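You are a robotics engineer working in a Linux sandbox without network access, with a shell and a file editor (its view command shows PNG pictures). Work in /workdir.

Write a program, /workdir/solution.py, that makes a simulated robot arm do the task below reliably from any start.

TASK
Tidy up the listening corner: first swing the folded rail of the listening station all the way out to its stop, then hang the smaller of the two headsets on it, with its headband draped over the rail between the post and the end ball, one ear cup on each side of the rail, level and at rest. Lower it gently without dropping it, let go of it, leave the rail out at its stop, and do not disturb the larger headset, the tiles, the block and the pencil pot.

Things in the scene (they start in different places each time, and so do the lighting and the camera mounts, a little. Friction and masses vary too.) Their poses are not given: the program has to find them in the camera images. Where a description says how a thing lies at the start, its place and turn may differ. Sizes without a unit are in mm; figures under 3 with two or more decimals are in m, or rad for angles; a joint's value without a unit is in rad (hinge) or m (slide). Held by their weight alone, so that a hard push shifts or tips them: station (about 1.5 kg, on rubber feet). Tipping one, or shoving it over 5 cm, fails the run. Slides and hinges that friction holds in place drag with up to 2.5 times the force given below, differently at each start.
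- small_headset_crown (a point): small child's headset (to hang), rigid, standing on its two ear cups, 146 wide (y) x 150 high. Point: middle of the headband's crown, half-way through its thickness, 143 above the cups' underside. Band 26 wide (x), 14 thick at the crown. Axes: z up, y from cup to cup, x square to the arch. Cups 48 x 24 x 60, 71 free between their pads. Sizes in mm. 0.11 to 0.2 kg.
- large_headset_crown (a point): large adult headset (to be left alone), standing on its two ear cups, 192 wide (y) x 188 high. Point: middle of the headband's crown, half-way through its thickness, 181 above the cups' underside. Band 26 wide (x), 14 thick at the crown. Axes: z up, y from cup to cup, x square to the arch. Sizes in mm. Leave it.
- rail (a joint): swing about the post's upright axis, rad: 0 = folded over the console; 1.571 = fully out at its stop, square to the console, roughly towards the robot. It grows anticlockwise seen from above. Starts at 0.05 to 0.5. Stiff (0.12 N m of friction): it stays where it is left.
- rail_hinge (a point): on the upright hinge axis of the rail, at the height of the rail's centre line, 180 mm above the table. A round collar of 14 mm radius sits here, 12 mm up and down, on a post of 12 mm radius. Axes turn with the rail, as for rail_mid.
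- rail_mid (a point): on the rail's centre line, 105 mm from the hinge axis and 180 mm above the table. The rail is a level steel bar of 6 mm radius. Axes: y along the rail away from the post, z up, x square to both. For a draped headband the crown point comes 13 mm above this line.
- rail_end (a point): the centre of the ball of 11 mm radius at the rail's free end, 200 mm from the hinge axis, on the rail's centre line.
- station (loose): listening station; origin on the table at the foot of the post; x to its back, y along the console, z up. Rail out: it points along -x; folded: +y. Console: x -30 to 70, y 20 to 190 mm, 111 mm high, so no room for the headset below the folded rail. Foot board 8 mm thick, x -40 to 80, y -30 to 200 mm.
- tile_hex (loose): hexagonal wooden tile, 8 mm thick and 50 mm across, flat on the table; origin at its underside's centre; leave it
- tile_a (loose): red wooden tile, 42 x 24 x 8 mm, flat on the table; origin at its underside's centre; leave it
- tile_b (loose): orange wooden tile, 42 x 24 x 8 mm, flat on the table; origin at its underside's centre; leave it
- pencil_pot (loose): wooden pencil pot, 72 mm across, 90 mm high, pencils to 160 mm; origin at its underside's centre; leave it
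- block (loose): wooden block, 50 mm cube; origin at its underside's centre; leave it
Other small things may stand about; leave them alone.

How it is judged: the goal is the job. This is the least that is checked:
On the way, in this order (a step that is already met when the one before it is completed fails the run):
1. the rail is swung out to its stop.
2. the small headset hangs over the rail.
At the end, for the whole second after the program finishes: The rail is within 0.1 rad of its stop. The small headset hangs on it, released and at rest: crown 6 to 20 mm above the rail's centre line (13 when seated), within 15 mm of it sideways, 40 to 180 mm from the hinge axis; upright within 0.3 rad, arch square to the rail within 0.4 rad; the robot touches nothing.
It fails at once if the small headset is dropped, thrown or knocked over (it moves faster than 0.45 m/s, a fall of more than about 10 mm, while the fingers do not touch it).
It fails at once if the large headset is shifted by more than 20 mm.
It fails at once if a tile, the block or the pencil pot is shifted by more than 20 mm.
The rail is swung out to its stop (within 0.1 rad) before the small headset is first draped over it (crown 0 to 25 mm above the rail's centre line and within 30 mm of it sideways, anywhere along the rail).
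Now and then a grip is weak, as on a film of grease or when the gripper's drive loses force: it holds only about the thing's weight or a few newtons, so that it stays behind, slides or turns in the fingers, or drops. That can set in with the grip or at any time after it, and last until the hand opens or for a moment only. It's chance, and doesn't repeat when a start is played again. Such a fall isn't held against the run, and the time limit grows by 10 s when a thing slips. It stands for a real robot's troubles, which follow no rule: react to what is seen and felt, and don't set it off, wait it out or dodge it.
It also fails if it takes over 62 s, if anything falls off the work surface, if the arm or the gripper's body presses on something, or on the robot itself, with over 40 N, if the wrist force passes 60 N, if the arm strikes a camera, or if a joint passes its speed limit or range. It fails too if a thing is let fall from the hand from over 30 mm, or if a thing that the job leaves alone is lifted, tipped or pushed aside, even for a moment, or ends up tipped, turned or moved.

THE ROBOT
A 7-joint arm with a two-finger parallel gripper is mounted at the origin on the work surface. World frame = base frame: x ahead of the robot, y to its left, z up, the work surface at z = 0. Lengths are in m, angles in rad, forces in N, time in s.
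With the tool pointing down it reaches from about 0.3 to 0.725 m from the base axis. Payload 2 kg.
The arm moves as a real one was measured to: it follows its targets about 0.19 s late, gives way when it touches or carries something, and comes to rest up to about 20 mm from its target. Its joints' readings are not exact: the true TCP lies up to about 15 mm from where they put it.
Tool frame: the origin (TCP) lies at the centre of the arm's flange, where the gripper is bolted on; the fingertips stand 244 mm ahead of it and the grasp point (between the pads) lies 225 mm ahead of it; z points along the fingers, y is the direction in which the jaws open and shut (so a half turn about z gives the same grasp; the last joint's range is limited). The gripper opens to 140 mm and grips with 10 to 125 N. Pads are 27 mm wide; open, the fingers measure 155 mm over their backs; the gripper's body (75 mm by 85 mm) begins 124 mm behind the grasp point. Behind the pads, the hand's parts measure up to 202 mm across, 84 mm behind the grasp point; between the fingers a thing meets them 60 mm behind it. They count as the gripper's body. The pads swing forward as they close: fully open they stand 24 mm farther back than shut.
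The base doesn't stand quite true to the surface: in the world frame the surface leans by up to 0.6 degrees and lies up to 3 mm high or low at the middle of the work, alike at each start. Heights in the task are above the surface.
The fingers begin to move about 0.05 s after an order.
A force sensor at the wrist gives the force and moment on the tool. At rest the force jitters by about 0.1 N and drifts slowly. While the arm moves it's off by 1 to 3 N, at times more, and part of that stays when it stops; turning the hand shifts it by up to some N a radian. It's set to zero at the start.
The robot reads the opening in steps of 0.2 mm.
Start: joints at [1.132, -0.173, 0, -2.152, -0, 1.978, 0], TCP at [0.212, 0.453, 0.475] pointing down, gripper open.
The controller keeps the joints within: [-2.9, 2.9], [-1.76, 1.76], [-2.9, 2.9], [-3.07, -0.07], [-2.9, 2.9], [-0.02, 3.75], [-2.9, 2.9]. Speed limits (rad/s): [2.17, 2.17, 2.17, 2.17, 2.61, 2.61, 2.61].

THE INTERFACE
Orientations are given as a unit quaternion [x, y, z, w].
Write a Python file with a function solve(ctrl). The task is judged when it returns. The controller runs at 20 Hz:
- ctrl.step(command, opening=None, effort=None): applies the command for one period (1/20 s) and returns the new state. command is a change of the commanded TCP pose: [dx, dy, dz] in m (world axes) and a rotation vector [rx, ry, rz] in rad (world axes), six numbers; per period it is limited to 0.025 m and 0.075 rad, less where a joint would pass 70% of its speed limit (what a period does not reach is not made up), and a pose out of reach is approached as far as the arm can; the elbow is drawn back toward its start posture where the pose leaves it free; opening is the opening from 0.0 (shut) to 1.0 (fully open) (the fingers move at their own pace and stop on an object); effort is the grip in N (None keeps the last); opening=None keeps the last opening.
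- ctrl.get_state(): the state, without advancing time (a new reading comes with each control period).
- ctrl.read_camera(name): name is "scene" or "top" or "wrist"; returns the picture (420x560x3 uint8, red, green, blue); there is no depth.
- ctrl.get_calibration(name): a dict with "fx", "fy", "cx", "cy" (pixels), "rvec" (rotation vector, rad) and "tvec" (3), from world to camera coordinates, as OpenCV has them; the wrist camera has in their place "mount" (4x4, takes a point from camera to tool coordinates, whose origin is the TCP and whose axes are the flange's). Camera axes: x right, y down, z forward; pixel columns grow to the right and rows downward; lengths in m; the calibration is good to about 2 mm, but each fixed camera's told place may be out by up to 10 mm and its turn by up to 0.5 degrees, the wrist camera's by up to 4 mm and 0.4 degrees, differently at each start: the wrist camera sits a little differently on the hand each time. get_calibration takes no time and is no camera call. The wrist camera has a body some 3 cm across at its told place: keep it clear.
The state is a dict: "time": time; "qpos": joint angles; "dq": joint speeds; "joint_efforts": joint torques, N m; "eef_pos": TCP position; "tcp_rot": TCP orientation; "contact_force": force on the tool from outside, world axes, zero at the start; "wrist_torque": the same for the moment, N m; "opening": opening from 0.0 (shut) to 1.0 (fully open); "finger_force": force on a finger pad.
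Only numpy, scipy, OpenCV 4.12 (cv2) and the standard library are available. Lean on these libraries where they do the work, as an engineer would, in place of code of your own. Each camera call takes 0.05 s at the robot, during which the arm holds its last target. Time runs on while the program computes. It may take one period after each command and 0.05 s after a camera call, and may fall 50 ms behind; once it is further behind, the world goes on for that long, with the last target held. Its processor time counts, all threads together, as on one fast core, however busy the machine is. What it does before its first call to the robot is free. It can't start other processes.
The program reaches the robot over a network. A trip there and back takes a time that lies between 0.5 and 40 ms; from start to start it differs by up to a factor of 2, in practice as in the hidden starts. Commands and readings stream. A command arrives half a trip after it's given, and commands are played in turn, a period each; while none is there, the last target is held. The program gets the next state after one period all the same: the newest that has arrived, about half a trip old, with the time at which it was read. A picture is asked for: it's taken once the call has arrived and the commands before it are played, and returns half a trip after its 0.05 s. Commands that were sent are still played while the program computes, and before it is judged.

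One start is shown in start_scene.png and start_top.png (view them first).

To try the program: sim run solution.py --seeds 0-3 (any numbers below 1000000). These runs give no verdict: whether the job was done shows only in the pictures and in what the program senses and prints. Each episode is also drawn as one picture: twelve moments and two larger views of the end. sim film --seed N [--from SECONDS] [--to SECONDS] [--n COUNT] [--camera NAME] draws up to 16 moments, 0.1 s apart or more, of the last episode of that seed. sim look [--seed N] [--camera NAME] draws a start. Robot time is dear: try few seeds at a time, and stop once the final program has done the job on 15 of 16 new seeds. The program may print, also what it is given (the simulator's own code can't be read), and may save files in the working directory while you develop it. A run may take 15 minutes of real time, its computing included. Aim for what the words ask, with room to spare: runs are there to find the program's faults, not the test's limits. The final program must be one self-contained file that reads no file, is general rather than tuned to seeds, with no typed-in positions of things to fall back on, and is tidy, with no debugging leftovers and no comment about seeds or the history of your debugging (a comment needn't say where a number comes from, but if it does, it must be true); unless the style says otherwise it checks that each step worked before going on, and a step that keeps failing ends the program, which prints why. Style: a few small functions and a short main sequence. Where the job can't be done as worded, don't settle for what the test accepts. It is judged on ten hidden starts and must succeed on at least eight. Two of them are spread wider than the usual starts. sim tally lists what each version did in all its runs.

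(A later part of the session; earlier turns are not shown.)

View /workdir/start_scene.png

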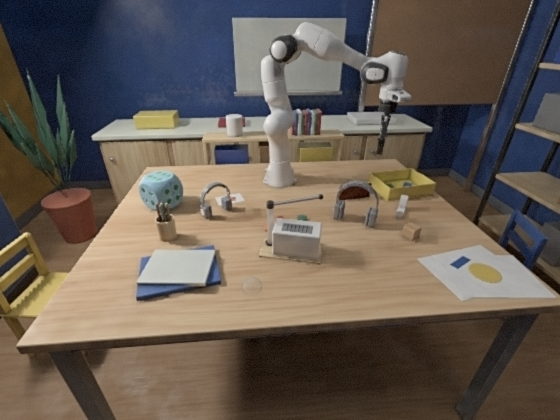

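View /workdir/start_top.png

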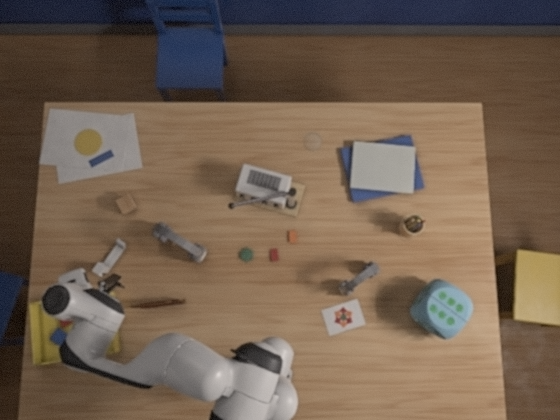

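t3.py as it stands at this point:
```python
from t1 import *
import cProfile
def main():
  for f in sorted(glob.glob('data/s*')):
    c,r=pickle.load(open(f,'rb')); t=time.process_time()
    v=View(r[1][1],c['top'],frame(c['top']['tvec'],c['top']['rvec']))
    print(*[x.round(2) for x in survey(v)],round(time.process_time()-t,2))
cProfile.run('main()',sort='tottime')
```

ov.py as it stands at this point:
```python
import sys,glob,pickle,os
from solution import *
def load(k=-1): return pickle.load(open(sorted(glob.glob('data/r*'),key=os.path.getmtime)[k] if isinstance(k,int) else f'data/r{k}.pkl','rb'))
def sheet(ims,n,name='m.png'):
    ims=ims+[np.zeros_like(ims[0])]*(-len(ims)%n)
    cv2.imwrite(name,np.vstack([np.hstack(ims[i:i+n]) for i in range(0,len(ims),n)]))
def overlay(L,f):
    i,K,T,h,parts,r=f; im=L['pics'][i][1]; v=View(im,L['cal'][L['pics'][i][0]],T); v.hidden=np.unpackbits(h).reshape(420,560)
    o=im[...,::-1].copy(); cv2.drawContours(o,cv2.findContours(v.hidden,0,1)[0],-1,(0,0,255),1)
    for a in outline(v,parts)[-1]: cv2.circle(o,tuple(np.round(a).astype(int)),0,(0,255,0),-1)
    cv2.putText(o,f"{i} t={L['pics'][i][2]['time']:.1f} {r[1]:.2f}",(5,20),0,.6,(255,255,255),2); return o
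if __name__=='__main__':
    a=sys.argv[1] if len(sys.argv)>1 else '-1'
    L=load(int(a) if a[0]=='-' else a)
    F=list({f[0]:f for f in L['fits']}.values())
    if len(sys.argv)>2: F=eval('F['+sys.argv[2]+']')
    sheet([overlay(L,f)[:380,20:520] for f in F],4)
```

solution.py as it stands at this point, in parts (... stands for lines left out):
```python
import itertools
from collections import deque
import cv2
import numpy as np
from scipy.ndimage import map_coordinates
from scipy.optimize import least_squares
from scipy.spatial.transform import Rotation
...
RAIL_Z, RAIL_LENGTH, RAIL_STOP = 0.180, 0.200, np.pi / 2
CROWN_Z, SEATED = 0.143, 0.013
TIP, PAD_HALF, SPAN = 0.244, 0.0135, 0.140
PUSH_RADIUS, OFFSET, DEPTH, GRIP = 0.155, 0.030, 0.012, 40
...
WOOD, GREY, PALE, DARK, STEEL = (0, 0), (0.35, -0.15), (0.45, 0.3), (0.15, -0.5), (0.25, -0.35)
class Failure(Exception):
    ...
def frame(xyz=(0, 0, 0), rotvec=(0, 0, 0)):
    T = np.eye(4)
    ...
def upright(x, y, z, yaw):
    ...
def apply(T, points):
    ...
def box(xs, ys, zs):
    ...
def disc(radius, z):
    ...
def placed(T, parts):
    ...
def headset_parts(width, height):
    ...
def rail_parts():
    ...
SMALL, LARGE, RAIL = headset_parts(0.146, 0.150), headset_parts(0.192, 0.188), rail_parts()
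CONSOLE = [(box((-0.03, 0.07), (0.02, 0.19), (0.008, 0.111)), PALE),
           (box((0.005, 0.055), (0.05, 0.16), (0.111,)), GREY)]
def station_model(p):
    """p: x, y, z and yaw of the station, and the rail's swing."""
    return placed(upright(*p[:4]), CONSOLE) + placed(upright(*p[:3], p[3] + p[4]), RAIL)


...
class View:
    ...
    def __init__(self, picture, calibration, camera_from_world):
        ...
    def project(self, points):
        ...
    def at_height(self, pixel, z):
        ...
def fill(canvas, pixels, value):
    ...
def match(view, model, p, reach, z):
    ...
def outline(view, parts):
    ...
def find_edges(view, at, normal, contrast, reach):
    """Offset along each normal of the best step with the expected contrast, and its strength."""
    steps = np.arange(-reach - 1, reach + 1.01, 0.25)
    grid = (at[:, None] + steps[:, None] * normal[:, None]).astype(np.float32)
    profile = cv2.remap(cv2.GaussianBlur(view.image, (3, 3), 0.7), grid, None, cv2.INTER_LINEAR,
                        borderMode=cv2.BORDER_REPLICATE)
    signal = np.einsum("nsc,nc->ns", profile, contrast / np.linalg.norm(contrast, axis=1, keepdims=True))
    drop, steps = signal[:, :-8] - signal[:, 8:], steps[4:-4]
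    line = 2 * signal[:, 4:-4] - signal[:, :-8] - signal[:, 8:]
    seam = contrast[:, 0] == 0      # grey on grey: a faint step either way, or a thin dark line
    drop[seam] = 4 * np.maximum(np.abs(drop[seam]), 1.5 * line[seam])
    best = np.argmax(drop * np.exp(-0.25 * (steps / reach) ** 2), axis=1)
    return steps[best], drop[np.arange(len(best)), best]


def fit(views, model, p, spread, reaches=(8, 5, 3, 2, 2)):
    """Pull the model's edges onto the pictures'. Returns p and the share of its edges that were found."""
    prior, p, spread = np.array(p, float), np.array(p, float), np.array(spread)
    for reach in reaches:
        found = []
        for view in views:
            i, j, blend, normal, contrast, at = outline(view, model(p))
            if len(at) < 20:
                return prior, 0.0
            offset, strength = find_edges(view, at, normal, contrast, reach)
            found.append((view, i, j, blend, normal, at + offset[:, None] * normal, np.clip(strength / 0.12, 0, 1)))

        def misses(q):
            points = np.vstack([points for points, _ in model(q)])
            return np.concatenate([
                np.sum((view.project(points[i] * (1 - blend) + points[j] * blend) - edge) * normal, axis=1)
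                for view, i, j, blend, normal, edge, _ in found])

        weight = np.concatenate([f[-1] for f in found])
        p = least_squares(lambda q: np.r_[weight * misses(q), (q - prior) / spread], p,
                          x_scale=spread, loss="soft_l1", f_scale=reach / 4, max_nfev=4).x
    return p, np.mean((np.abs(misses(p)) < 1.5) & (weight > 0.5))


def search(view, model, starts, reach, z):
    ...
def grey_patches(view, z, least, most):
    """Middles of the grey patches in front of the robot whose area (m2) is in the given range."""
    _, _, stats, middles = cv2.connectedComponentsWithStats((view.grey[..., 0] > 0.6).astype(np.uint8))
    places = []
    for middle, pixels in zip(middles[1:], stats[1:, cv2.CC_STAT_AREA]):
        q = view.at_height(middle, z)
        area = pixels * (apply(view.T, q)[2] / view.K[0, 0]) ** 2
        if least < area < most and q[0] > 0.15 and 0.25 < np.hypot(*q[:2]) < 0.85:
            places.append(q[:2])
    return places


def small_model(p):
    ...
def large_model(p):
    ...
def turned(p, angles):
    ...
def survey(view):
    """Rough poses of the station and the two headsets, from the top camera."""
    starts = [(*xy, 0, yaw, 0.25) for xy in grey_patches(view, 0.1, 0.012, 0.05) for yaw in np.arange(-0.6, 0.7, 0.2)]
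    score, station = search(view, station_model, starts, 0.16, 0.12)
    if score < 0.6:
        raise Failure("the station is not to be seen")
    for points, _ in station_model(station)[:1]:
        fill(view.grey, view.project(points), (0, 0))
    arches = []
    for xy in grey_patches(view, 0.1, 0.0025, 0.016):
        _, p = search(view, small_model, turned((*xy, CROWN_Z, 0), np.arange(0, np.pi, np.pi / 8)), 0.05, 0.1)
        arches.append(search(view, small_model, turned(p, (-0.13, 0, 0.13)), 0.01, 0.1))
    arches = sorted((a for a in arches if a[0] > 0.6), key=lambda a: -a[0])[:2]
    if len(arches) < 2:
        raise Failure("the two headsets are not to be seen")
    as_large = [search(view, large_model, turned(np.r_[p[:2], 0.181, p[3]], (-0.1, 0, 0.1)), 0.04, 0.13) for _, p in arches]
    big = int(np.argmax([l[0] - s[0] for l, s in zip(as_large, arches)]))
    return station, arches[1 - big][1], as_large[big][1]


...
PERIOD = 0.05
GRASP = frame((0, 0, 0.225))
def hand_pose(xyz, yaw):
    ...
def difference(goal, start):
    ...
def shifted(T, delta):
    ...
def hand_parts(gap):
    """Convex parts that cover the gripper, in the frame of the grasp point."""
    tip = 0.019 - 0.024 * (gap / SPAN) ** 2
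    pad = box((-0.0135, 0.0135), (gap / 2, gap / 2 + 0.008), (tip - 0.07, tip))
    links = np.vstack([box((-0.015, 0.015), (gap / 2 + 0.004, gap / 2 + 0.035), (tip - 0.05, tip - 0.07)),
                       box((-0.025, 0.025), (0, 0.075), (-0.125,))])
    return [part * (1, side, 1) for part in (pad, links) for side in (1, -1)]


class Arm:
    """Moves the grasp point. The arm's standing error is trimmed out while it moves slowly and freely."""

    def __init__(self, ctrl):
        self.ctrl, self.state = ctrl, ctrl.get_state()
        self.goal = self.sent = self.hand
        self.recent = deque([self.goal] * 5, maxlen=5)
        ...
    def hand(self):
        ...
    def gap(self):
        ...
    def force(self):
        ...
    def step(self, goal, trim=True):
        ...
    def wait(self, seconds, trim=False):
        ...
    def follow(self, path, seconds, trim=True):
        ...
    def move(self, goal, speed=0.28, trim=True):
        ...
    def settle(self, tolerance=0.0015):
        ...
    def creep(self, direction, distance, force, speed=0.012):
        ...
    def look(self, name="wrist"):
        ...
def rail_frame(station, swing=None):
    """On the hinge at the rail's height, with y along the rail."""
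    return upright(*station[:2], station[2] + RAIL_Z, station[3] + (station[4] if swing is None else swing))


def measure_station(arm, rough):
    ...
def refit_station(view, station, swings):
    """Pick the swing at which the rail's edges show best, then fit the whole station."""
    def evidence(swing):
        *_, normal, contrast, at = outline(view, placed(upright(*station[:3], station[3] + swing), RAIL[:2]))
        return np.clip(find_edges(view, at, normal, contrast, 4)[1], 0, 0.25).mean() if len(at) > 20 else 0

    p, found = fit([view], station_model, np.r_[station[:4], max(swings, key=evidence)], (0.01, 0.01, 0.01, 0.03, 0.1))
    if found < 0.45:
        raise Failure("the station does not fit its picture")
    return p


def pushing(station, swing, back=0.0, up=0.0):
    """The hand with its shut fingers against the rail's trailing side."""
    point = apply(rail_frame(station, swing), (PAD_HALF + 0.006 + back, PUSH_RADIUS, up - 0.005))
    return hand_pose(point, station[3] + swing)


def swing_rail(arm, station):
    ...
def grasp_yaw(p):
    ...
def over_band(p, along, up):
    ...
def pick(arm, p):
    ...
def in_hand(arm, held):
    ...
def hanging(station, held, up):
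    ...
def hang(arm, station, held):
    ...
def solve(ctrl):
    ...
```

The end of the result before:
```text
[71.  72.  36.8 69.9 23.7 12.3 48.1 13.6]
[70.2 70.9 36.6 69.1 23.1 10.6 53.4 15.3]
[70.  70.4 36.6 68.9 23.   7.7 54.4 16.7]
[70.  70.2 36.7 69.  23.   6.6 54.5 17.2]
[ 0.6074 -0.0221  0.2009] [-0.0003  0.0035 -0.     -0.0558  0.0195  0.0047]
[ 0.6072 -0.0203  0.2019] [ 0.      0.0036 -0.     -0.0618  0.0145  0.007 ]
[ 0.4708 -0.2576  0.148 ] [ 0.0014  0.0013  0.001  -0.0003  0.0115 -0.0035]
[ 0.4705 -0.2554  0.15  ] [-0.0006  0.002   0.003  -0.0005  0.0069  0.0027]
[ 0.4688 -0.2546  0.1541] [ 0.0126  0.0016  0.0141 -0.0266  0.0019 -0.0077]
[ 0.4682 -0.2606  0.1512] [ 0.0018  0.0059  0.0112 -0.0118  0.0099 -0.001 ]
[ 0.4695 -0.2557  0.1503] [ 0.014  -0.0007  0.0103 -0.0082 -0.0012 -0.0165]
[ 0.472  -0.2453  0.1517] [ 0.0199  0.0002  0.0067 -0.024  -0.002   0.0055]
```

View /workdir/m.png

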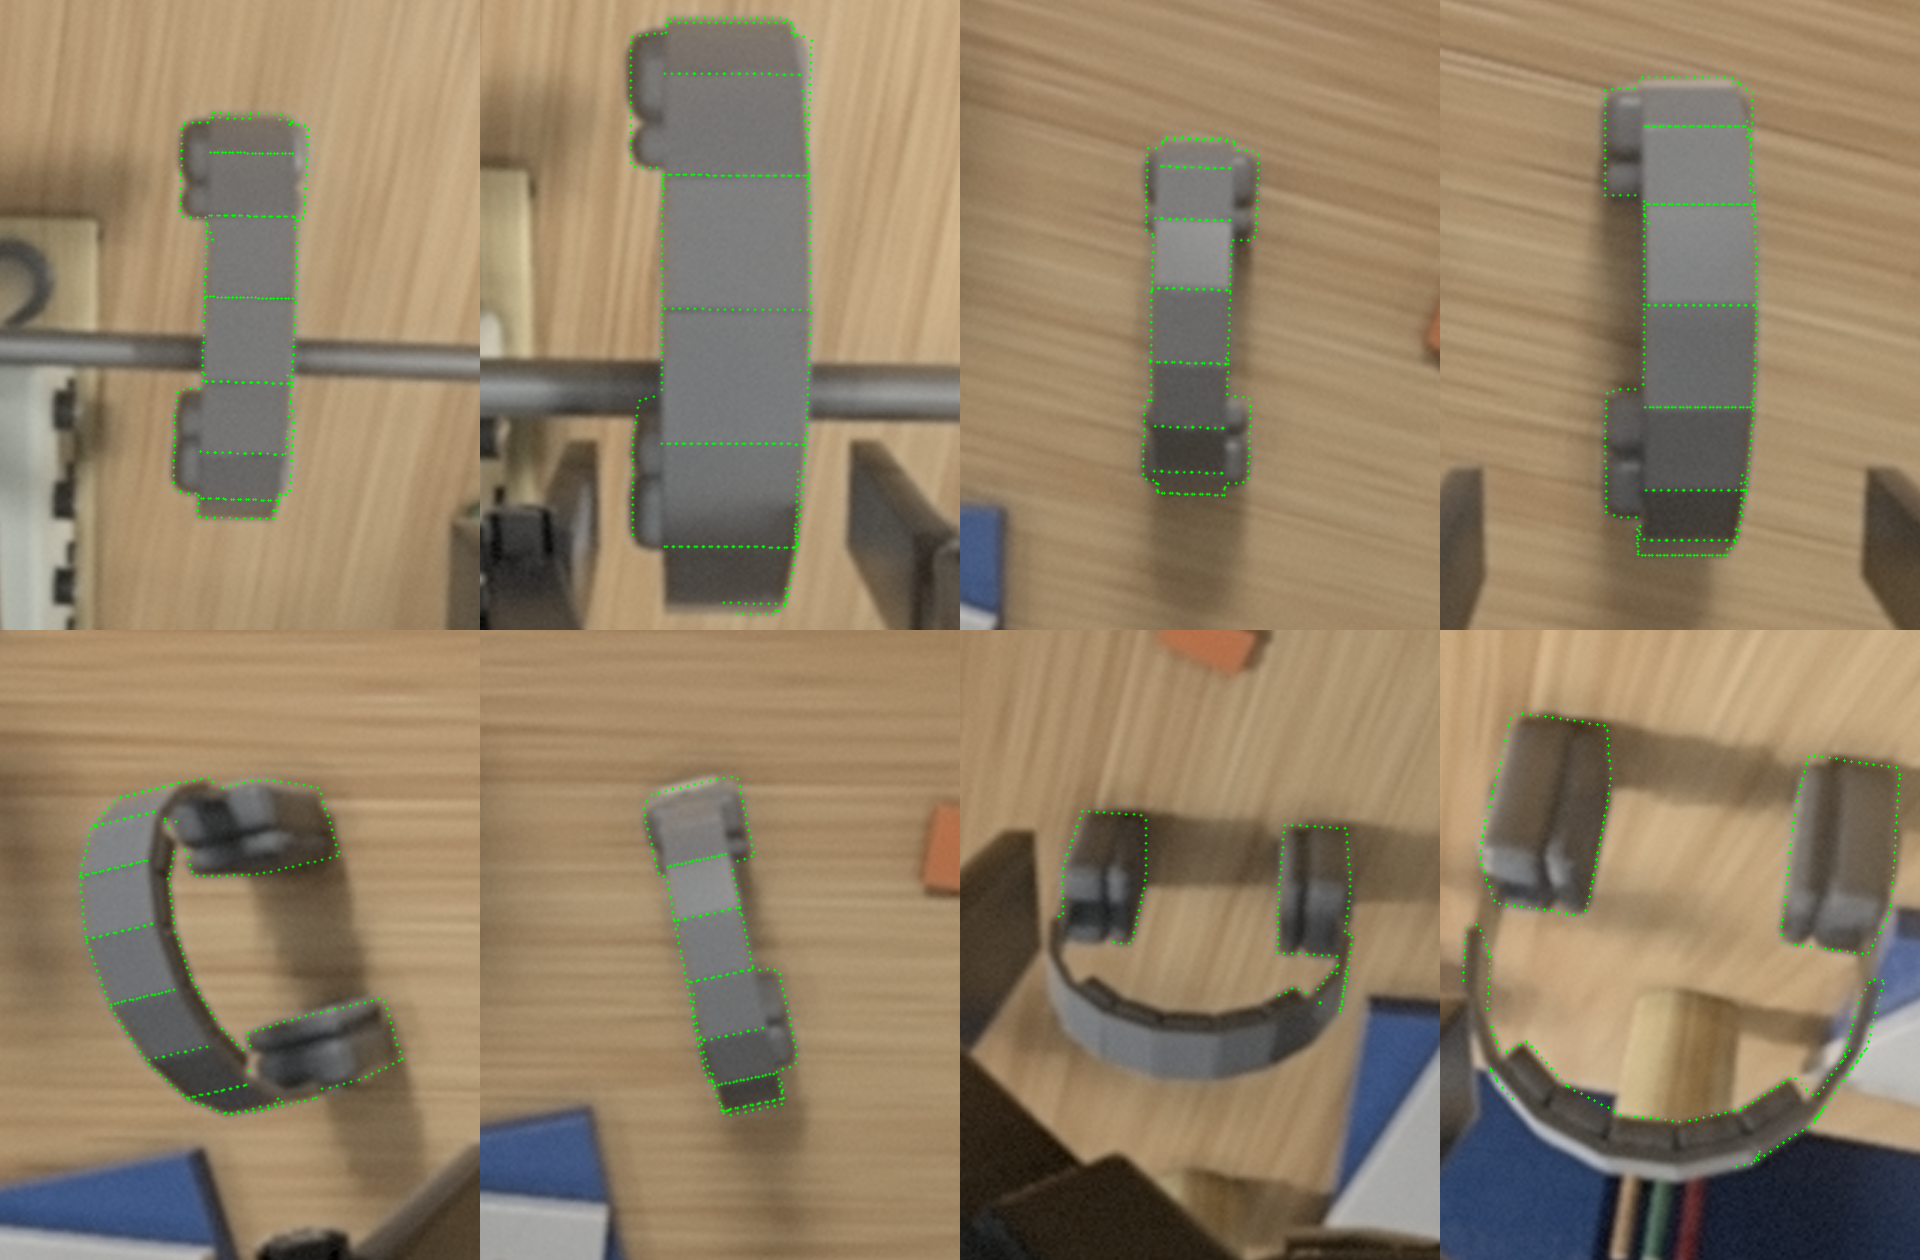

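```bash
cd /workdir; cat > t3.py <<'E'
from ov import *
c,r=pickle.load(open(sorted(glob.glob('data/s*'))[7],'rb'))
v=View(r[1][1],c['top'],frame(c['top']['tvec'],c['top']['rvec']))
try: survey(v)
except Exception as e: print(e)
print(grey_patches(v,.1,.0025,.016), grey_patches(v,.1,.016,.05))
cv2.imwrite('m.png',cv2.resize(np.hstack([r[1][1][...,::-1],np.dstack([(v.grey[...,0]*255).astype(np.uint8)]*3)]),None,fx=1.6,fy=1.6))
E
python3 t3.py
```

View /workdir/m.png

```text
the two headsets are not to be seen
[array([0.40616135, 0.30241427]), array([0.35458933, 0.50997295]), array([ 0.16479397, -0.24947439])] [array([ 0.65843368, -0.39397774]), array([ 0.18831181, -0.57134814])]
```

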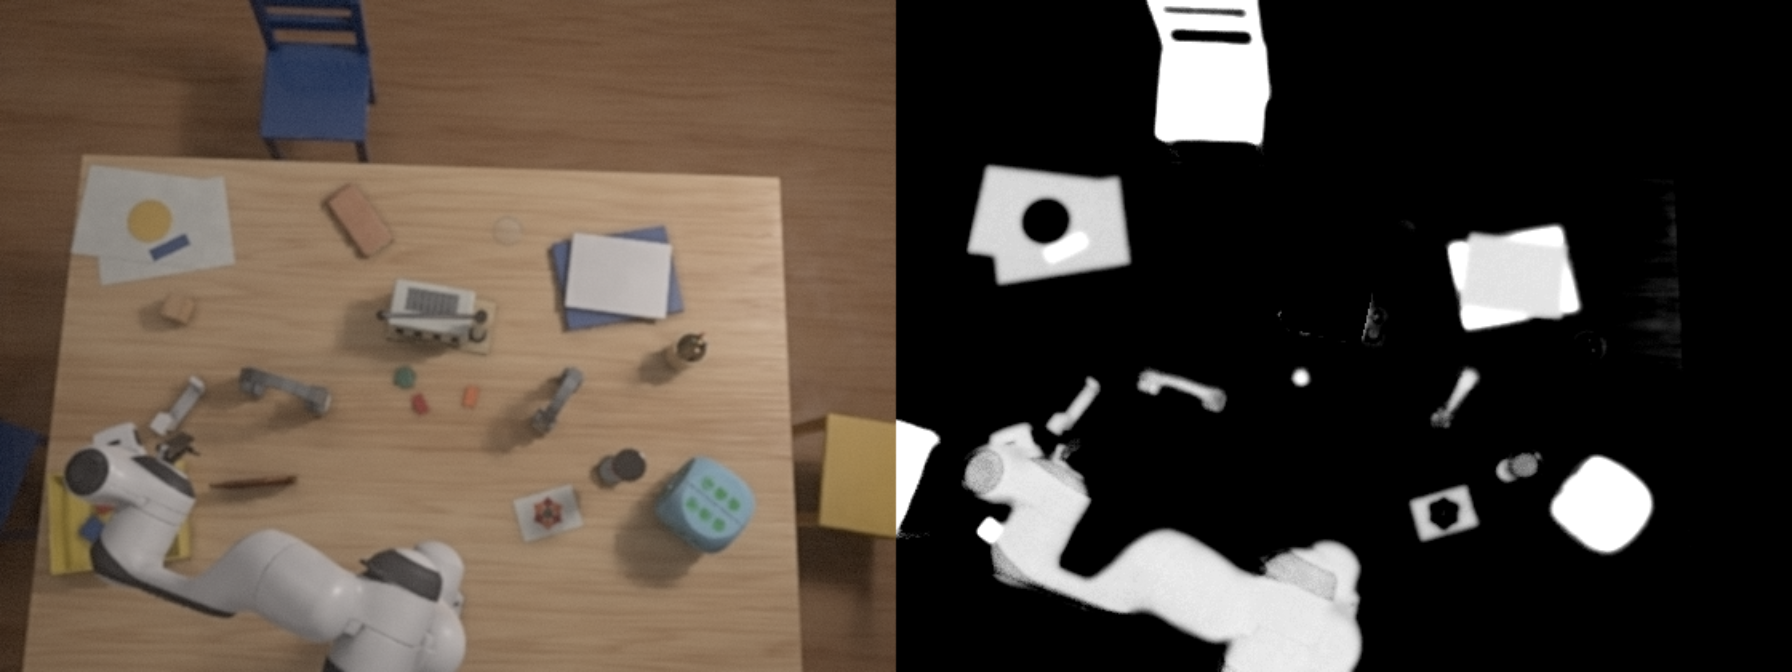

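```bash
cd /workdir; cat > solution.py <<'E'
"""Swing the listening station's rail out to its stop and hang the small headset on it.

The top camera gives rough poses; the wrist camera gives fine ones, by fitting the edges of simple
models. The rail is pushed round with shut fingers until the wrist feels the stop. The headset is
gripped beside its crown, so that the fingers pass the rail, and is lowered until the rail bears it.
"""
import itertools
from collections import deque

import cv2
import numpy as np
from scipy.ndimage import map_coordinates, median_filter
from scipy.optimize import least_squares
from scipy.spatial.transform import Rotation

cv2.setNumThreads(1)

PERIOD = 0.05
RAIL_Z, RAIL_LENGTH, RAIL_STOP = 0.180, 0.200, np.pi / 2
CROWN_Z, SEATED = 0.143, 0.013              # the crown above the table, and above the rail when hung
PAD_HALF, SPAN, GRIP = 0.0135, 0.140, 40    # half a pad's width, the full opening, the grip in N
PUSH_RADIUS = 0.155                         # where along the rail the fingers push
DOWN = np.array([0, 0, -1.0])

# How surfaces differ from the bare table: (blueness, brightness).
WOOD, GREY, SEAM = (0, 0), (0.35, -0.15), (0.35, -0.2)
PALE, DARK, STEEL = (0.45, 0.3), (0.15, -0.5), (0.25, -0.35)


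class Failure(Exception):
    """The job can't go on."""


class Mishap(Exception):
    """This try went wrong; another may work."""


# ---------------------------------------------------------------- geometry and models

def frame(xyz=(0, 0, 0), rotvec=(0, 0, 0)):
    T = np.eye(4)
    T[:3, :3], T[:3, 3] = Rotation.from_rotvec(rotvec).as_matrix(), xyz
    return T


def upright(x, y, z, yaw):
    return frame((x, y, z), (0, 0, yaw))


def turn(x=0.0, y=0.0, z=0.0):
    return frame(rotvec=(x, y, z))


def apply(T, points):
    return np.asarray(points) @ T[:3, :3].T + T[:3, 3]


def difference(goal, start):
    return np.r_[goal[:3, 3] - start[:3, 3], Rotation.from_matrix(goal[:3, :3] @ start[:3, :3].T).as_rotvec()]


def shifted(T, xyz, rotvec=(0, 0, 0)):
    """T moved, and turned about its own origin, both in world axes."""
    return frame(T[:3, 3] + xyz, rotvec) @ frame(-T[:3, 3]) @ T


def box(xs, ys, zs):
    return np.array(list(itertools.product(xs, ys, zs)), float)


def disc(radius, z):
    a = np.linspace(0, 2 * np.pi, 16, endpoint=False)
    return np.c_[radius * np.cos(a), radius * np.sin(a), np.full(16, z)]


def placed(T, parts):
    return [(apply(T, points), shade) for points, shade in parts]


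def headset_parts(radius, crown_z, cup_scale):
    """Two cups and a half circle of nine segments, as convex parts; the origin is the crown point."""
    def ring(r, half_width):
        centre = 0.007 - radius * np.cos(np.pi / 18)
        return [box((-half_width, half_width), [r * np.sin(a)], [centre + r * np.cos(a)])
                for a in np.radians(np.arange(-90, 91, 20))]

    cup = np.vstack([box((-0.023, 0.023), (-0.0335, -0.001), (0.007, 0.054)),
                     box((-0.017, 0.017), (-0.0335, -0.001), (0, 0.060))]) * cup_scale + (0, radius, -crown_z)
    outer, inner, cushion = ring(radius, 0.013), ring(radius - 0.004, 0.013), ring(radius - 0.014, 0.011)
    band = [np.vstack(outer[k:k + 2] + inner[k:k + 2] + (cushion[k:k + 2] if 2 <= k <= 6 else []))
            for k in (0, 8, 1, 7, 2, 6, 3, 5, 4)]
    return [(p, GREY) for p in [cup, cup * (1, -1, 1)] + band] + [(p, SEAM) for p in outer[2:8]]


def rail_parts():
    """Bar, ball and collar; the rail lies along y and the origin is on the table under the hinge."""
    bar = np.vstack([apply(frame((0, y, RAIL_Z), (np.pi / 2, 0, 0)), disc(0.006, 0)) for y in (0.014, 0.19)])
    ball = np.vstack([disc(0.011 * np.cos(a), 0.011 * np.sin(a)) for a in np.linspace(-1.2, 1.2, 7)])
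    collar = np.vstack([disc(0.014, RAIL_Z - 0.012), disc(0.014, RAIL_Z + 0.012)])
    return [(bar, STEEL), (ball + (0, RAIL_LENGTH, RAIL_Z), DARK), (collar, DARK)]


def hand_parts(gap):
    """Parts that cover the gripper, in the frame of the grasp point."""
    tip, across = 0.019 - 0.024 * (gap / SPAN) ** 2, (-PAD_HALF, PAD_HALF)
    pad = box(across, (gap / 2, gap / 2 + 0.008), (tip - 0.07, tip))
    links = np.vstack([box((-0.011, 0.011), (gap / 2 + 0.004, gap / 2 + 0.025), (tip - 0.05,)),
                       box((-0.008, 0.05), (0, 0.07), (-0.11,))])
    return [(part * (1, side, 1), DARK) for part in (pad, links) for side in (1, -1)]


SMALL, LARGE, RAIL = headset_parts(0.070, CROWN_Z, 1.0), headset_parts(0.093, 0.181, 1.15), rail_parts()
CONSOLE = [(box((-0.03, 0.07), (0.02, 0.19), (0.008, 0.111)), PALE),
           (box((0.005, 0.055), (0.05, 0.16), (0.111,)), GREY)]
GRASP = frame((0, 0, 0.225))                                                    # grasp point on the flange
BAND_GRIP = frame((0, 0.030, -0.012)) @ turn(z=np.pi / 2) @ turn(x=np.pi)       # grasp point on the headset


def station_model(p):
    """p: x, y, z and yaw of the station, and the rail's swing."""
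    return placed(upright(*p[:4]), CONSOLE) + placed(upright(*p[:3], p[3] + p[4]), RAIL)


def rail_frame(station, swing=None):
    """On the hinge at the rail's height, with y along the rail."""
    return upright(*station[:2], station[2] + RAIL_Z, station[3] + (station[4] if swing is None else swing))


# ---------------------------------------------------------------- vision

def fill(canvas, pixels, value):
    cv2.fillConvexPoly(canvas, cv2.convexHull(np.round(pixels * 16).astype(np.int32)), value, shift=4)


class View:
    """A picture, measured against the colour of the table's wood, and the camera that took it."""

    def __init__(self, picture, c, camera_from_world):
        self.K = np.array([[c["fx"], 0, c["cx"]], [0, c["fy"], c["cy"]], [0, 0, 1]])
        self.T = camera_from_world
        rgb = picture.astype(np.float32) + 4
        sample = rgb[60:330:4, 100:460:4].reshape(-1, 3)
        wood = np.median(sample[(sample[:, 0] > 1.25 * sample[:, 2]) & (sample[:, 0] > 70)], axis=0)
        red, green, blue = cv2.split(rgb)
        red_as_blue, brightness = red * wood[2] / wood[0], (red + green + blue) / wood.sum() - 1
        self.shades = cv2.GaussianBlur(cv2.merge([(blue - red_as_blue) / wood.mean(), brightness]), (3, 3), 0.7)
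        tint = np.log(blue / red_as_blue)
        glare = cv2.resize(np.clip(median_filter(tint[5::10, 5::10], 11), -0.1, 0.15), tint.shape[::-1])
        grey = np.clip((tint - glare - 0.06) / 0.25, 0, 1)
        self.grey = cv2.merge([grey, grey * brightness])
        self.hidden = np.zeros(tint.shape, np.uint8)

    def project(self, points):
        q = apply(self.T, points) @ self.K.T
        return q[..., :2] / q[..., 2:]

    def at_height(self, pixel, z):
        T = np.linalg.inv(self.T)
        ray = T[:3, :3] @ np.linalg.solve(self.K, [*pixel, 1])
        return T[:3, 3] + ray * (z - T[2, 3]) / ray[2]

    def hide(self, parts, margin=5):
        """From now on, disregard what these parts cover."""
        mask = np.zeros_like(self.hidden)
        for points, _ in parts:
            fill(mask, self.project(points), 1)
        self.hidden |= cv2.dilate(mask, np.ones((2 * margin + 1,) * 2, np.uint8))
        self.grey[self.hidden > 0] = 0

    def grey_patches(self, z, least, most):
        """Middles of the grey patches in front of the robot whose area (m2) is in the given range."""
        _, _, stats, middles = cv2.connectedComponentsWithStats((self.grey[..., 0] > 0.5).astype(np.uint8))
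        places = []
        for middle, pixels in zip(middles[1:], stats[1:, cv2.CC_STAT_AREA]):
            q = self.at_height(middle, z)
            area = pixels * (apply(self.T, q)[2] / self.K[0, 0]) ** 2
            if least < area < most and q[0] > 0.15 and 0.25 < np.hypot(*q[:2]) < 0.85:
                places.append(q[:2])
        return places


def match(view, parts, T, reach):
    """Slide the picture of the parts at T up to `reach` over the view: the best correlation, and T moved there."""
    parts = placed(T, parts)
    middle = np.vstack([points for points, _ in parts]).mean(axis=0)
    per_metre = view.K[0, 0] / apply(view.T, middle)[2]
    zoom = min(1.0, 400 / per_metre)
    pixels, r = [view.project(points) * zoom for points, _ in parts], int(reach * per_metre * zoom)
    low = np.floor(np.vstack(pixels).min(axis=0) - 0.025 * per_metre * zoom).astype(int)
    size = np.ceil(np.vstack(pixels).max(axis=0) + 0.025 * per_metre * zoom).astype(int) - low
    template = np.zeros((size[1], size[0], 2), np.float32)
    for px, (_, shade) in zip(pixels, parts):
        fill(template, px - low, (1, shade[1]))
    region = cv2.warpAffine(view.grey, np.c_[np.eye(2) * zoom, r - low], tuple(size + 2 * r))
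    _, best, _, where = cv2.minMaxLoc(cv2.matchTemplate(region, cv2.blur(template, (3, 3)), cv2.TM_CCOEFF_NORMED))
    return best, shifted(T, view.at_height(view.project(middle) + (np.array(where) - r) / zoom, middle[2]) - middle)


def search(view, parts, starts, yaws, reach):
    """The best match from any of the starts, each turned by any of the yaws."""
    return max((match(view, parts, shifted(T, 0, (0, 0, yaw)), reach) for T in starts for yaw in yaws),
               key=lambda m: m[0], default=(0, None))


def outline(view, parts):
    """Samples on the visible edges of parts listed far to near: vertex pair, blend, pixel, normal, contrast."""
    pixels = [view.project(points) for points, _ in parts]
    shades = np.array([WOOD] + [shade for _, shade in parts])
    labels = np.zeros_like(view.hidden)
    rows, first = [], 0
    for label, px in enumerate(pixels, 1):
        fill(labels, px, label)
        hull = cv2.convexHull(px.astype(np.float32), returnPoints=False).ravel()
        ends = np.r_[hull, hull[0]]
        run = np.r_[0, np.cumsum(np.linalg.norm(np.diff(px[ends], axis=0), axis=1))]
        side, blend = np.divmod(np.interp(np.arange(1, run[-1], 2.5), run, np.arange(len(run))), 1)
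        side = side.astype(int)
        rows.append(np.c_[first + ends[side], first + ends[side + 1], np.full(len(side), label), blend])
        first += len(px)
    rows, px = np.vstack(rows), np.vstack(pixels)
    (i, j, label), blend = rows[:, :3].astype(int).T, rows[:, 3:]
    along = px[j] - px[i]
    at, normal = px[i] + blend * along, along[:, ::-1] * (1, -1) / np.linalg.norm(along, axis=1, keepdims=True)
    outside = map_coordinates(labels, (at + 2.5 * normal).T[::-1], order=0)
    contrast = shades[label] - shades[outside]
    keep = (outside < label) & contrast.any(axis=1) & (map_coordinates(view.hidden, at.T[::-1], order=0, cval=1) == 0)
    return [a[keep] for a in (i, j, blend, at, normal, contrast)]


def find_edges(view, at, normal, contrast, reach):
    """For each sample, the best step of the expected contrast along its normal, and how clear it is (0 to 1)."""
    steps = np.arange(-reach - 1, reach + 1.01, 0.25)
    grid = (at[:, None] + steps[:, None] * normal[:, None]).astype(np.float32)
    profile = cv2.remap(view.shades, grid, None, cv2.INTER_LINEAR, borderMode=cv2.BORDER_REPLICATE)
    signal = np.einsum("nsc,nc->ns", profile, contrast / np.linalg.norm(contrast, axis=1, keepdims=True))
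    inner, middle, outer, steps = signal[:, :-8], signal[:, 4:-4], signal[:, 8:], steps[4:-4]
    seam = contrast[:, :1] == 0     # grey on grey: a faint step either way, or a thin dark line
    strength = np.where(seam, 4 * np.maximum(np.abs(inner - outer), 1.5 * (2 * middle - inner - outer)), inner - outer)
    best = np.argmax(strength * np.exp(-0.25 * (steps / reach) ** 2), axis=1)
    return at + steps[best, None] * normal, np.clip(strength[np.arange(len(at)), best] / 0.12, 0, 1)


def evidence(view, parts, reach):
    """How clearly the edges of the parts show within `reach` pixels, from 0 to 1."""
    *_, at, normal, contrast = outline(view, parts)
    return find_edges(view, at, normal, contrast, reach)[1].mean() if len(at) > 20 else 0


def fit(view, model, prior, spread, reaches=(8, 5, 3, 2, 2)):
    """Pull the model's edges onto the picture's. Returns its parameters and the share of its edges found."""
    p = prior = np.array(prior, float)
    for reach in reaches:
        i, j, blend, at, normal, contrast = outline(view, model(p))
        if len(at) < 20:
            return prior, 0.0
        edges, weight = find_edges(view, at, normal, contrast, reach)

        def misses(q):
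            points = np.vstack([points for points, _ in model(q)])
            return np.sum((view.project(points[i] * (1 - blend) + points[j] * blend) - edges) * normal, axis=1)

        p = least_squares(lambda q: np.r_[weight * misses(q), (q - prior) / spread], p,
                          x_scale=spread, loss="soft_l1", f_scale=reach / 4, max_nfev=4).x
    return p, np.mean((np.abs(misses(p)) < 1.5) & (weight > 0.5))


def fit_headset(view, T, spread):
    """Fit the small headset near T; `spread` is how far it may be off along and about its own axes."""
    q, found = fit(view, lambda q: placed(T @ frame(q[:3], q[3:]), SMALL), np.zeros(6), spread)
    return T @ frame(q[:3], q[3:]), found


def fit_station(view, station, swings, yaw_spread=0.01):
    """Pick the swing at which the rail shows best, then fit the whole station."""
    swing = max(swings, key=lambda s: evidence(view, placed(upright(*station[:3], station[3] + s), RAIL[:2]), 4))
    p, found = fit(view, station_model, np.r_[station[:4], swing], (0.01, 0.01, 0.01, yaw_spread, 0.1))
    if found < 0.4:
        raise Failure("the station does not fit its picture")
    return p


def survey(view):
    """Rough poses of the station and of the small and the large headset, from the top camera."""
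    folded = station_model((0, 0, 0, 0, 0.25))
    starts = [frame((x - 0.02, y - 0.1, 0)) for x, y in view.grey_patches(0.1, 0.012, 0.05)]
    score, station = search(view, folded, starts, np.arange(-0.6, 0.7, 0.2), 0.09)
    if score < 0.6:
        raise Failure("the station is not to be seen")
    view.hide(placed(station, CONSOLE), 2)
    arches = []
    for xy in view.grey_patches(0.1, 0.0018, 0.018):
        _, T = search(view, SMALL, [frame((*xy, CROWN_Z))], np.arange(0, np.pi, np.pi / 8), 0.05)
        arches.append(search(view, SMALL, [T], (-0.13, 0, 0.13), 0.01))
    arches = sorted((a for a in arches if a[0] > 0.6), key=lambda a: -a[0])[:2]
    if len(arches) < 2:
        raise Failure("the two headsets are not to be seen")
    as_large = [search(view, LARGE, [shifted(T, (0, 0, 0.038))], (-0.1, 0, 0.1), 0.04) for _, T in arches]
    big = int(as_large[1][0] - arches[1][0] > as_large[0][0] - arches[0][0])
    return station, arches[1 - big][1], as_large[big][1]


# ---------------------------------------------------------------- the arm

def hand_pose(xyz, yaw):
    """The grasp point at xyz with the fingers down; far from the base they lean outward to stay within reach."""
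    r = np.hypot(*xyz[:2])
    lean = np.arcsin(np.clip((r - 0.68) / 0.225, 0, 0.5))
    return frame(xyz, np.array([xyz[1], -xyz[0], 0]) / r * lean) @ turn(z=yaw) @ turn(x=np.pi)


def heading(T):
    return np.arctan2(T[1, 0], T[0, 0])


class Arm:
    """Moves the grasp point. The arm's standing error is trimmed out while it moves slowly and freely."""

    def __init__(self, ctrl):
        self.ctrl, self.state = ctrl, ctrl.get_state()
        self.goal = self.sent = self.hand
        self.recent = deque([self.goal] * 5, maxlen=5)      # the arm follows about four periods late
        self.forces = deque([np.zeros(3)], maxlen=3)
        self.trim = np.zeros(6)
        self.opening, self.holding = 1.0, False

    @property
    def hand(self):
        return frame(self.state["eef_pos"], Rotation.from_quat(self.state["tcp_rot"]).as_rotvec()) @ GRASP

    @property
    def gap(self):
        return self.state["opening"] * SPAN

    @property
    def force(self):
        return np.mean(self.forces, axis=0)

    def step(self, goal, trim=True):
        self.goal = goal
        self.recent.append(goal)
        if trim and np.linalg.norm(difference(goal, self.recent[0]) * np.repeat((1, 0.2), 3)) < 0.02:
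            limit = np.repeat((0.05, 0.3), 3)
            self.trim = np.clip(self.trim + 0.13 * difference(self.recent[0], self.hand), -limit, limit)
        target, flange = shifted(goal, self.trim[:3], self.trim[3:]), np.linalg.inv(GRASP)
        self.state = self.ctrl.step(difference(target @ flange, self.sent @ flange), self.opening, GRIP)
        self.sent = target
        self.forces.append(self.state["contact_force"])
        if self.holding and self.gap < 0.012:
            self.holding = False
            raise Mishap("the headset is gone from the fingers")

    def wait(self, seconds, trim=False):
        for _ in range(round(seconds / PERIOD)):
            self.step(self.goal, trim)

    def follow(self, path, seconds, trim=True):
        """Run smoothly along path(u), u from 0 to 1; back off if the hand bumps into something."""
        before = self.force
        for u in np.linspace(0, 1, int(seconds / PERIOD) + 2)[1:]:
            self.step(path(u * u * (3 - 2 * u)), trim)
            if np.linalg.norm(self.force - before) > 9:
                for goal in list(self.recent)[::-1]:
                    self.step(goal, trim=False)
                raise Mishap("the hand bumped into something")

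    def move(self, goal, speed=0.28, trim=True):
        start, delta = self.goal, difference(goal, self.goal)
        length, angle = np.linalg.norm(delta[:3]), np.linalg.norm(delta[3:])
        last_joint = abs(delta[5] - np.arctan2(goal[1, 3], goal[0, 3]) + np.arctan2(start[1, 3], start[0, 3]))
        seconds = max(length / speed, np.sqrt(5 * length), angle / 0.9, last_joint / 1.05)
        self.follow(lambda u: shifted(start, u * delta[:3], u * delta[3:]), seconds, trim)

    def rise(self, z, speed=0.28):
        self.move(shifted(self.goal, (0, 0, max(z - self.goal[2, 3], 0))), speed)

    def settle(self, tolerance):
        self.wait(0.25, trim=True)
        for _ in range(20):
            error = difference(self.goal, self.hand) * np.repeat((1, 0.1), 3)
            if np.linalg.norm(error) < tolerance and np.abs(self.state["dq"]).max() < 0.03:
                break
            self.step(self.goal)

    def creep(self, direction, distance, force):
        """Advance slowly until the wrist feels `force` more than at first; tells whether it did."""
        before, stride = self.force, 0.012 * PERIOD
        for _ in range(int(distance / stride)):
            self.step(shifted(self.goal, direction * stride), trim=False)
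            if (before - self.force) @ direction > force:
                return True
        return False

    def release(self, opening):
        self.opening, self.holding = opening, False
        self.wait(0.5)

    def look(self, name="wrist"):
        picture, c = self.ctrl.read_camera(name), self.ctrl.get_calibration(name)
        self.state = self.ctrl.get_state()
        if name != "wrist":
            return View(picture, c, frame(c["tvec"], c["rvec"]))
        view = View(picture, c, np.linalg.inv(self.hand @ np.linalg.inv(GRASP) @ c["mount"]))
        view.hide(placed(self.hand, hand_parts(self.gap)), 7)
        return view


# ---------------------------------------------------------------- the rail

def measure_station(arm, rough):
    arm.opening = 0.0
    arm.rise(0.30)
    arm.move(hand_pose(apply(rough, (0.06, 0.10, 0.31)), heading(rough)))
    arm.settle(0.005)
    view = arm.look()
    _, T = search(view, CONSOLE, [rough], (-0.2, -0.1, 0, 0.1, 0.2), 0.07)
    p, _ = fit(view, lambda q: placed(upright(*q), CONSOLE), (*T[:3, 3], heading(T)), (0.02, 0.02, 0.01, 0.2), (12, 8, 4))
    return fit_station(view, p, np.arange(-0.05, RAIL_STOP, 0.03), 0.05)


def pushing(station, swing, up=0.0):
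    """The hand with its shut fingers against the rail's trailing side."""
    return hand_pose(apply(rail_frame(station, swing), (PAD_HALF + 0.006, PUSH_RADIUS, up - 0.005)), station[3] + swing)


def push_to_stop(arm, station):
    """Push the rail nearly out along its arc, then creep on; tells whether the stop was felt."""
    start = station[4] - 0.02 / PUSH_RADIUS
    end = max(RAIL_STOP - 0.1, start)
    arm.move(pushing(station, start, up=0.05))
    arm.move(pushing(station, start), 0.12)
    arm.follow(lambda u: pushing(station, start + u * (end - start)), 0.6 + (end - start) / 0.55, trim=False)
    arm.wait(0.35)
    seen = fit_station(arm.look(), station, end + np.arange(-0.2, 0.2, 0.03))
    left = RAIL_STOP + station[3] - seen[3] - seen[4]
    print("left", round(left, 3))
    forward = -rail_frame(seen)[:3, 0]
    felt = arm.creep(forward, left * PUSH_RADIUS + 0.02, 2.0)
    arm.move(shifted(arm.goal, -0.015 * forward), trim=False)
    return felt


def swing_rail_out(arm, station):
    for _ in range(3):
        try:
            felt = push_to_stop(arm, station)
        except Mishap as mishap:
            print(mishap)
            felt = False
        arm.rise(0.24)
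        arm.move(hand_pose(apply(upright(*station[:4]), (-0.08, 0.07, 0.31)), station[3] + np.pi / 2))
        arm.settle(0.005)
        station = fit_station(arm.look(), station, np.arange(station[4], RAIL_STOP + 0.1, 0.03), 0.03)
        print("rail", felt, station.round(4))
        if station[4] > RAIL_STOP - (0.06 if felt else 0.02):
            return station
    raise Failure("the rail does not reach its stop")


# ---------------------------------------------------------------- the headset

def facing(headset):
    """Of the headset's two equal poses, the one whose grip suits the last joint's range."""
    wanted = np.arctan2(headset[1, 3], headset[0, 3]) + 0.4
    return headset if np.cos(heading(headset @ BAND_GRIP) - wanted) > 0 else headset @ turn(z=np.pi)


def measure_headset(arm, rough):
    rough = facing(rough)
    arm.opening = 1.0
    arm.move(hand_pose(apply(rough, (0, 0.07, 0.15)), heading(rough @ BAND_GRIP)))
    arm.settle(0.005)
    view = arm.look()
    score, T = search(view, SMALL, [rough], (-0.2, -0.1, 0, 0.1, 0.2), 0.07)
    T, found = fit_headset(view, T, (0.01, 0.01, 0.01, 0.002, 0.002, 0.15))
    print("headset", round(score, 2), T[:3, 3].round(4), round(heading(T), 3), round(found, 2))
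    if found < 0.45:
        raise Mishap("the headset does not fit its picture")
    return T


def in_hand(arm, view, held):
    """The headset's pose in the hand, given the last known one; it may have slid or turned in the fingers."""
    spread, hand = (0.003, 0.004, 0.004, 0.05, 0.005, 0.01), arm.hand
    T, found = fit_headset(view, hand @ held, spread)
    if found < 0.75:
        slips = [hand @ frame((0, 0, slide - 0.01)) @ turn(y=angle) @ frame((0, 0, 0.01)) @ held
                 for slide in np.arange(-0.008, 0.03, 0.008) for angle in np.arange(-0.15, 0.45, 0.05)]
        for guess in sorted(slips, key=lambda S: -evidence(view, placed(S, SMALL), 3))[:2]:
            T, found = max((T, found), fit_headset(view, guess, spread), key=lambda f: f[1])
    print("in hand", (np.linalg.inv(hand) @ T)[:3, 3].round(4), difference(np.linalg.inv(hand) @ T, held).round(3), round(found, 2), round(arm.gap, 4), round(arm.state["finger_force"]))
    if found < 0.4:
        raise Mishap("the headset is not to be seen in the hand")
    return np.linalg.inv(hand) @ T


def slipped(held, before):
    change = difference(held, before)
    return np.linalg.norm(change[:3]) > 0.006 or np.linalg.norm(change[3:]) > 0.09


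def set_down(arm, held, place):
    """Lower the headset to `place` until it is borne there, and let go."""
    arm.move(shifted(place, (0, 0, 0.008)) @ np.linalg.inv(held), 0.12)
    arm.settle(0.0012)
    felt = arm.creep(DOWN, 0.024, 2.2)
    print("set down", felt)
    arm.wait(0.15)
    arm.release(0.55)


def pick(arm, headset):
    """Grip the band and lift the headset clear of everything. Returns its pose in the hand."""
    arm.opening = 0.6
    arm.move(shifted(headset @ BAND_GRIP, (0, 0, 0.06)))
    arm.settle(0.003)
    headset, found = fit_headset(arm.look(), headset, (0.005, 0.005, 0.005, 0.002, 0.002, 0.05))
    print("headset", headset[:3, 3].round(4), round(heading(headset), 3), round(found, 2))
    arm.opening = 0.45
    arm.move(headset @ BAND_GRIP, 0.12)
    arm.settle(0.002)
    arm.opening = 0.0
    arm.wait(0.6)
    if not 0.018 < arm.gap < 0.034:
        raise Mishap("the fingers missed the band")
    arm.holding = True
    gripped = in_hand(arm, arm.look(), np.linalg.inv(arm.hand) @ headset)
    place = shifted(headset, (arm.hand @ gripped - headset)[:3, 3])
    for z in (arm.goal[2, 3] + 0.02, 0.345):
        arm.rise(z, 0.2)
        arm.wait(0.2)
        held = in_hand(arm, arm.look(), gripped)
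        if slipped(held, gripped):
            set_down(arm, held, place)
            raise Mishap("the headset slipped in the fingers")
    return held


def hanging_radius(station, large):
    """The place on the rail, near its middle, that leaves room to the large headset."""
    others = np.vstack([points for points, _ in placed(large, LARGE)])[:, :2]

    def room(radius):
        arch = apply(station, np.c_[np.full(9, -radius), np.linspace(-0.075, 0.075, 9), np.zeros(9)])[:, :2]
        return min(np.linalg.norm(arch[:, None] - others, axis=2).min(), 0.05)

    return max((0.105, 0.09, 0.12, 0.075, 0.135, 0.15), key=room)


def seat(station, radius, near):
    """The headset's pose when hung level at `radius`; of the two, the one turned less from `near`."""
    T = rail_frame(station) @ frame((0, radius, SEATED), (0, 0, np.pi / 2))
    return T if T[:3, 0] @ near[:3, 0] > 0 else T @ turn(z=np.pi)


def hang(arm, station, radius, held):
    """Bring the rail up between the cups to the crown, level the headset and set it down."""
    place = seat(station, radius, arm.hand @ held)
    arm.move(shifted(place, (0, 0, 0.165)) @ np.linalg.inv(held), 0.22)
    arm.settle(0.004)
    held = in_hand(arm, arm.look(), held)
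    tilt = np.arcsin((arm.hand @ held)[2, 1])
    if abs(tilt) > 0.08:
        arm.move(place @ turn(x=tilt) @ frame((0, 0, 0.18)) @ np.linalg.inv(held), 0.1)
    arm.move(place @ turn(x=tilt) @ frame((0, 0, 0.02)) @ np.linalg.inv(held), 0.12)
    arm.settle(0.002)
    view = arm.look()
    held = in_hand(arm, view, held)
    view.hide(placed(arm.hand @ held, SMALL))
    station = fit_station(view, station, [station[4]])
    print("station", station.round(4))
    set_down(arm, held, seat(station, radius, place))
    return station


def hangs_well(arm, station, radius):
    """Watch the headset on the rail until it is at rest; tells whether it hangs as it should."""
    T = seat(station, radius, arm.hand @ np.linalg.inv(BAND_GRIP))
    arm.opening = 0.8
    arm.rise(0.29, 0.15)
    arm.settle(0.005)
    tilts = deque(maxlen=5)
    for _ in range(40):
        view = arm.look()
        T, found = fit_headset(view, T, (0.01, 0.005, 0.003, 0.1, 0.03, 0.05))
        tilts.append(np.arcsin(T[2, 1]))
        if found < 0.45 or len(tilts) == 5 and np.ptp(tilts) < 0.015:
            break
    view.hide(placed(T, SMALL))
    station = fit_station(view, station, [station[4]])
    side, along, up = apply(np.linalg.inv(rail_frame(station)), T[:3, 3])
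    print("hangs", np.round([side, along, up], 4), np.round(tilts, 3), round(found, 2), station.round(3))
    return found > 0.45 and abs(side) < 0.011 and 0.05 < along < 0.17 and abs(up - SEATED) < 0.008


def solve(ctrl):
    arm = Arm(ctrl)
    try:
        rough, small, large = survey(arm.look("top"))
        radius = hanging_radius(rough, large)
        print(rough[:2, 3].round(3), small[:2, 3].round(3), large[:2, 3].round(3), radius)
        station = measure_station(arm, rough)
        print("station", station.round(4))
        station = swing_rail_out(arm, station)
        for _ in range(3):
            try:
                small = measure_headset(arm, small)
                station = hang(arm, station, radius, pick(arm, small))
                if hangs_well(arm, station, radius):
                    print("done")
                    return
            except Mishap as mishap:
                print("MISHAP", mishap)
                arm.release(0.55)
                arm.rise(0.32)
                arm.wait(0.5)
                arm.look(); arm.look("scene"); arm.look("top")
        raise Failure("the headset could not be hung")
    except Failure as failure:
        print("stopped:", failure)
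E
sed -i 's/def fit(views, model/def fit(view, model/; s/_fit(views, model/_fit(view, model/; s/views\[0\]/view/g' wrap.txt
sed -i 's/outline(v,parts)\[-1\]/outline(v,parts)[3]/' ov.py
cat > t3.py <<'E'
from ov import *
import time,solution as S
_s=S.search
sc=[]
def s2(*a):
    r=_s(*a); sc.append((len(a[1]),len(a[3]),round(r[0],2))); return r
S.search=s2
for f in sorted(glob.glob('data/s*')):
    c,r=pickle.load(open(f,'rb')); t=time.process_time(); sc.clear()
    v=View(r[1][1],c['top'],frame(c['top']['tvec'],c['top']['rvec']))
    X=survey(v); print(*[np.r_[x[:2,3],heading(x)].round(2) for x in X],round(time.process_time()-t,2),hanging_radius(X[0],X[2]),sc[0][2],sorted([x[2] for x in sc[1:-2] if x[1]==3])[::-1][:3],[x[2] for x in sc[-2:]])
E
OMP_NUM_THREADS=1 python3 t3.py
```

```text
[ 0.63 -0.08 -0.2 ] [0.45 0.26 0.79] [ 0.42 -0.23  0.23] 0.78 0.105 0.85 [0.92, 0.76, 0.54] [0.64, 0.85]
[ 0.65 -0.08 -0.2 ] [0.49 0.28 1.7 ] [ 0.46 -0.31  2.85] 0.66 0.105 0.85 [0.92, 0.79, 0.55] [0.68, 0.87]
[ 0.54 -0.15 -0.4 ] [0.41 0.35 1.83] [ 0.37 -0.31  2.98] 0.59 0.135 0.86 [0.92, 0.76, 0.56] [0.68, 0.83]
[ 0.66  0.02 -0.2 ] [ 0.39 -0.38  1.96] [0.36 0.33 2.88] 0.54 0.105 0.91 [0.9, 0.8, 0.41] [0.65, 0.92]
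[0.57 0.03 0.2 ] [ 0.47 -0.33  1.05] [0.39 0.32 0.29] 0.75 0.105 0.88 [0.9, 0.78, 0.54] [0.68, 0.93]
[ 0.54  0.02 -0.2 ] [0.38 0.27 2.49] [ 0.48 -0.24  0.36] 0.75 0.105 0.9 [0.93, 0.79, 0.55] [0.74, 0.9]
[ 0.66 -0.03 -0.2 ] [ 0.45 -0.34  0.  ] [0.34 0.31 2.78] 0.81 0.105 0.89 [0.91, 0.79, 0.5] [0.65, 0.94]
[ 0.55 -0.1  -0.2 ] [ 0.41 -0.28  1.05] [0.41 0.3  2.88] 0.62 0.105 0.84 [0.86, 0.83, 0.53] [0.69, 0.89]
[ 0.55 -0.04 -0.2 ] [ 0.44 -0.37  0.13] [0.43 0.27 0.16] 0.69 0.105 0.85 [0.89, 0.79, 0.52] [0.7, 0.92]
[ 0.52 -0.07  0.  ] [ 0.41 -0.35  1.96] [0.37 0.24 2.88] 0.68 0.105 0.86 [0.86, 0.78, 0.5] [0.64, 0.93]
[ 0.62 -0.07 -0.4 ] [ 0.46 -0.24  0.13] [0.4  0.27 2.75] 0.74 0.105 0.87 [0.88, 0.85, 0.54] [0.69, 0.92]
[ 0.64  0.05 -0.2 ] [0.56 0.34 0.92] [ 0.47 -0.28  0.23] 0.71 0.105 0.81 [0.88, 0.77, 0.55] [0.63, 0.81]
[ 0.66 -0.02  0.  ] [ 0.45 -0.39  2.36] [ 0.45  0.3  -0.23] 0.62 0.105 0.83 [0.86, 0.8, 0.53] [0.63, 0.86]
[ 0.69  0.03 -0.2 ] [ 0.4  -0.25  1.05] [0.41 0.29 2.75] 0.71 0.105 0.83 [0.91, 0.84, 0.53] [0.73, 0.93]
[ 0.56 -0.08  0.  ] [0.49 0.24 1.7 ] [ 0.44 -0.28  0.52] 0.77 0.105 0.84 [0.93, 0.8, 0.52] [0.72, 0.89]
[ 0.65 -0.07 -0.2 ] [0.48 0.19 0.26] [ 0.41 -0.28  2.85] 0.68 0.105 0.84 [0.9, 0.78, 0.56] [0.63, 0.84]
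```

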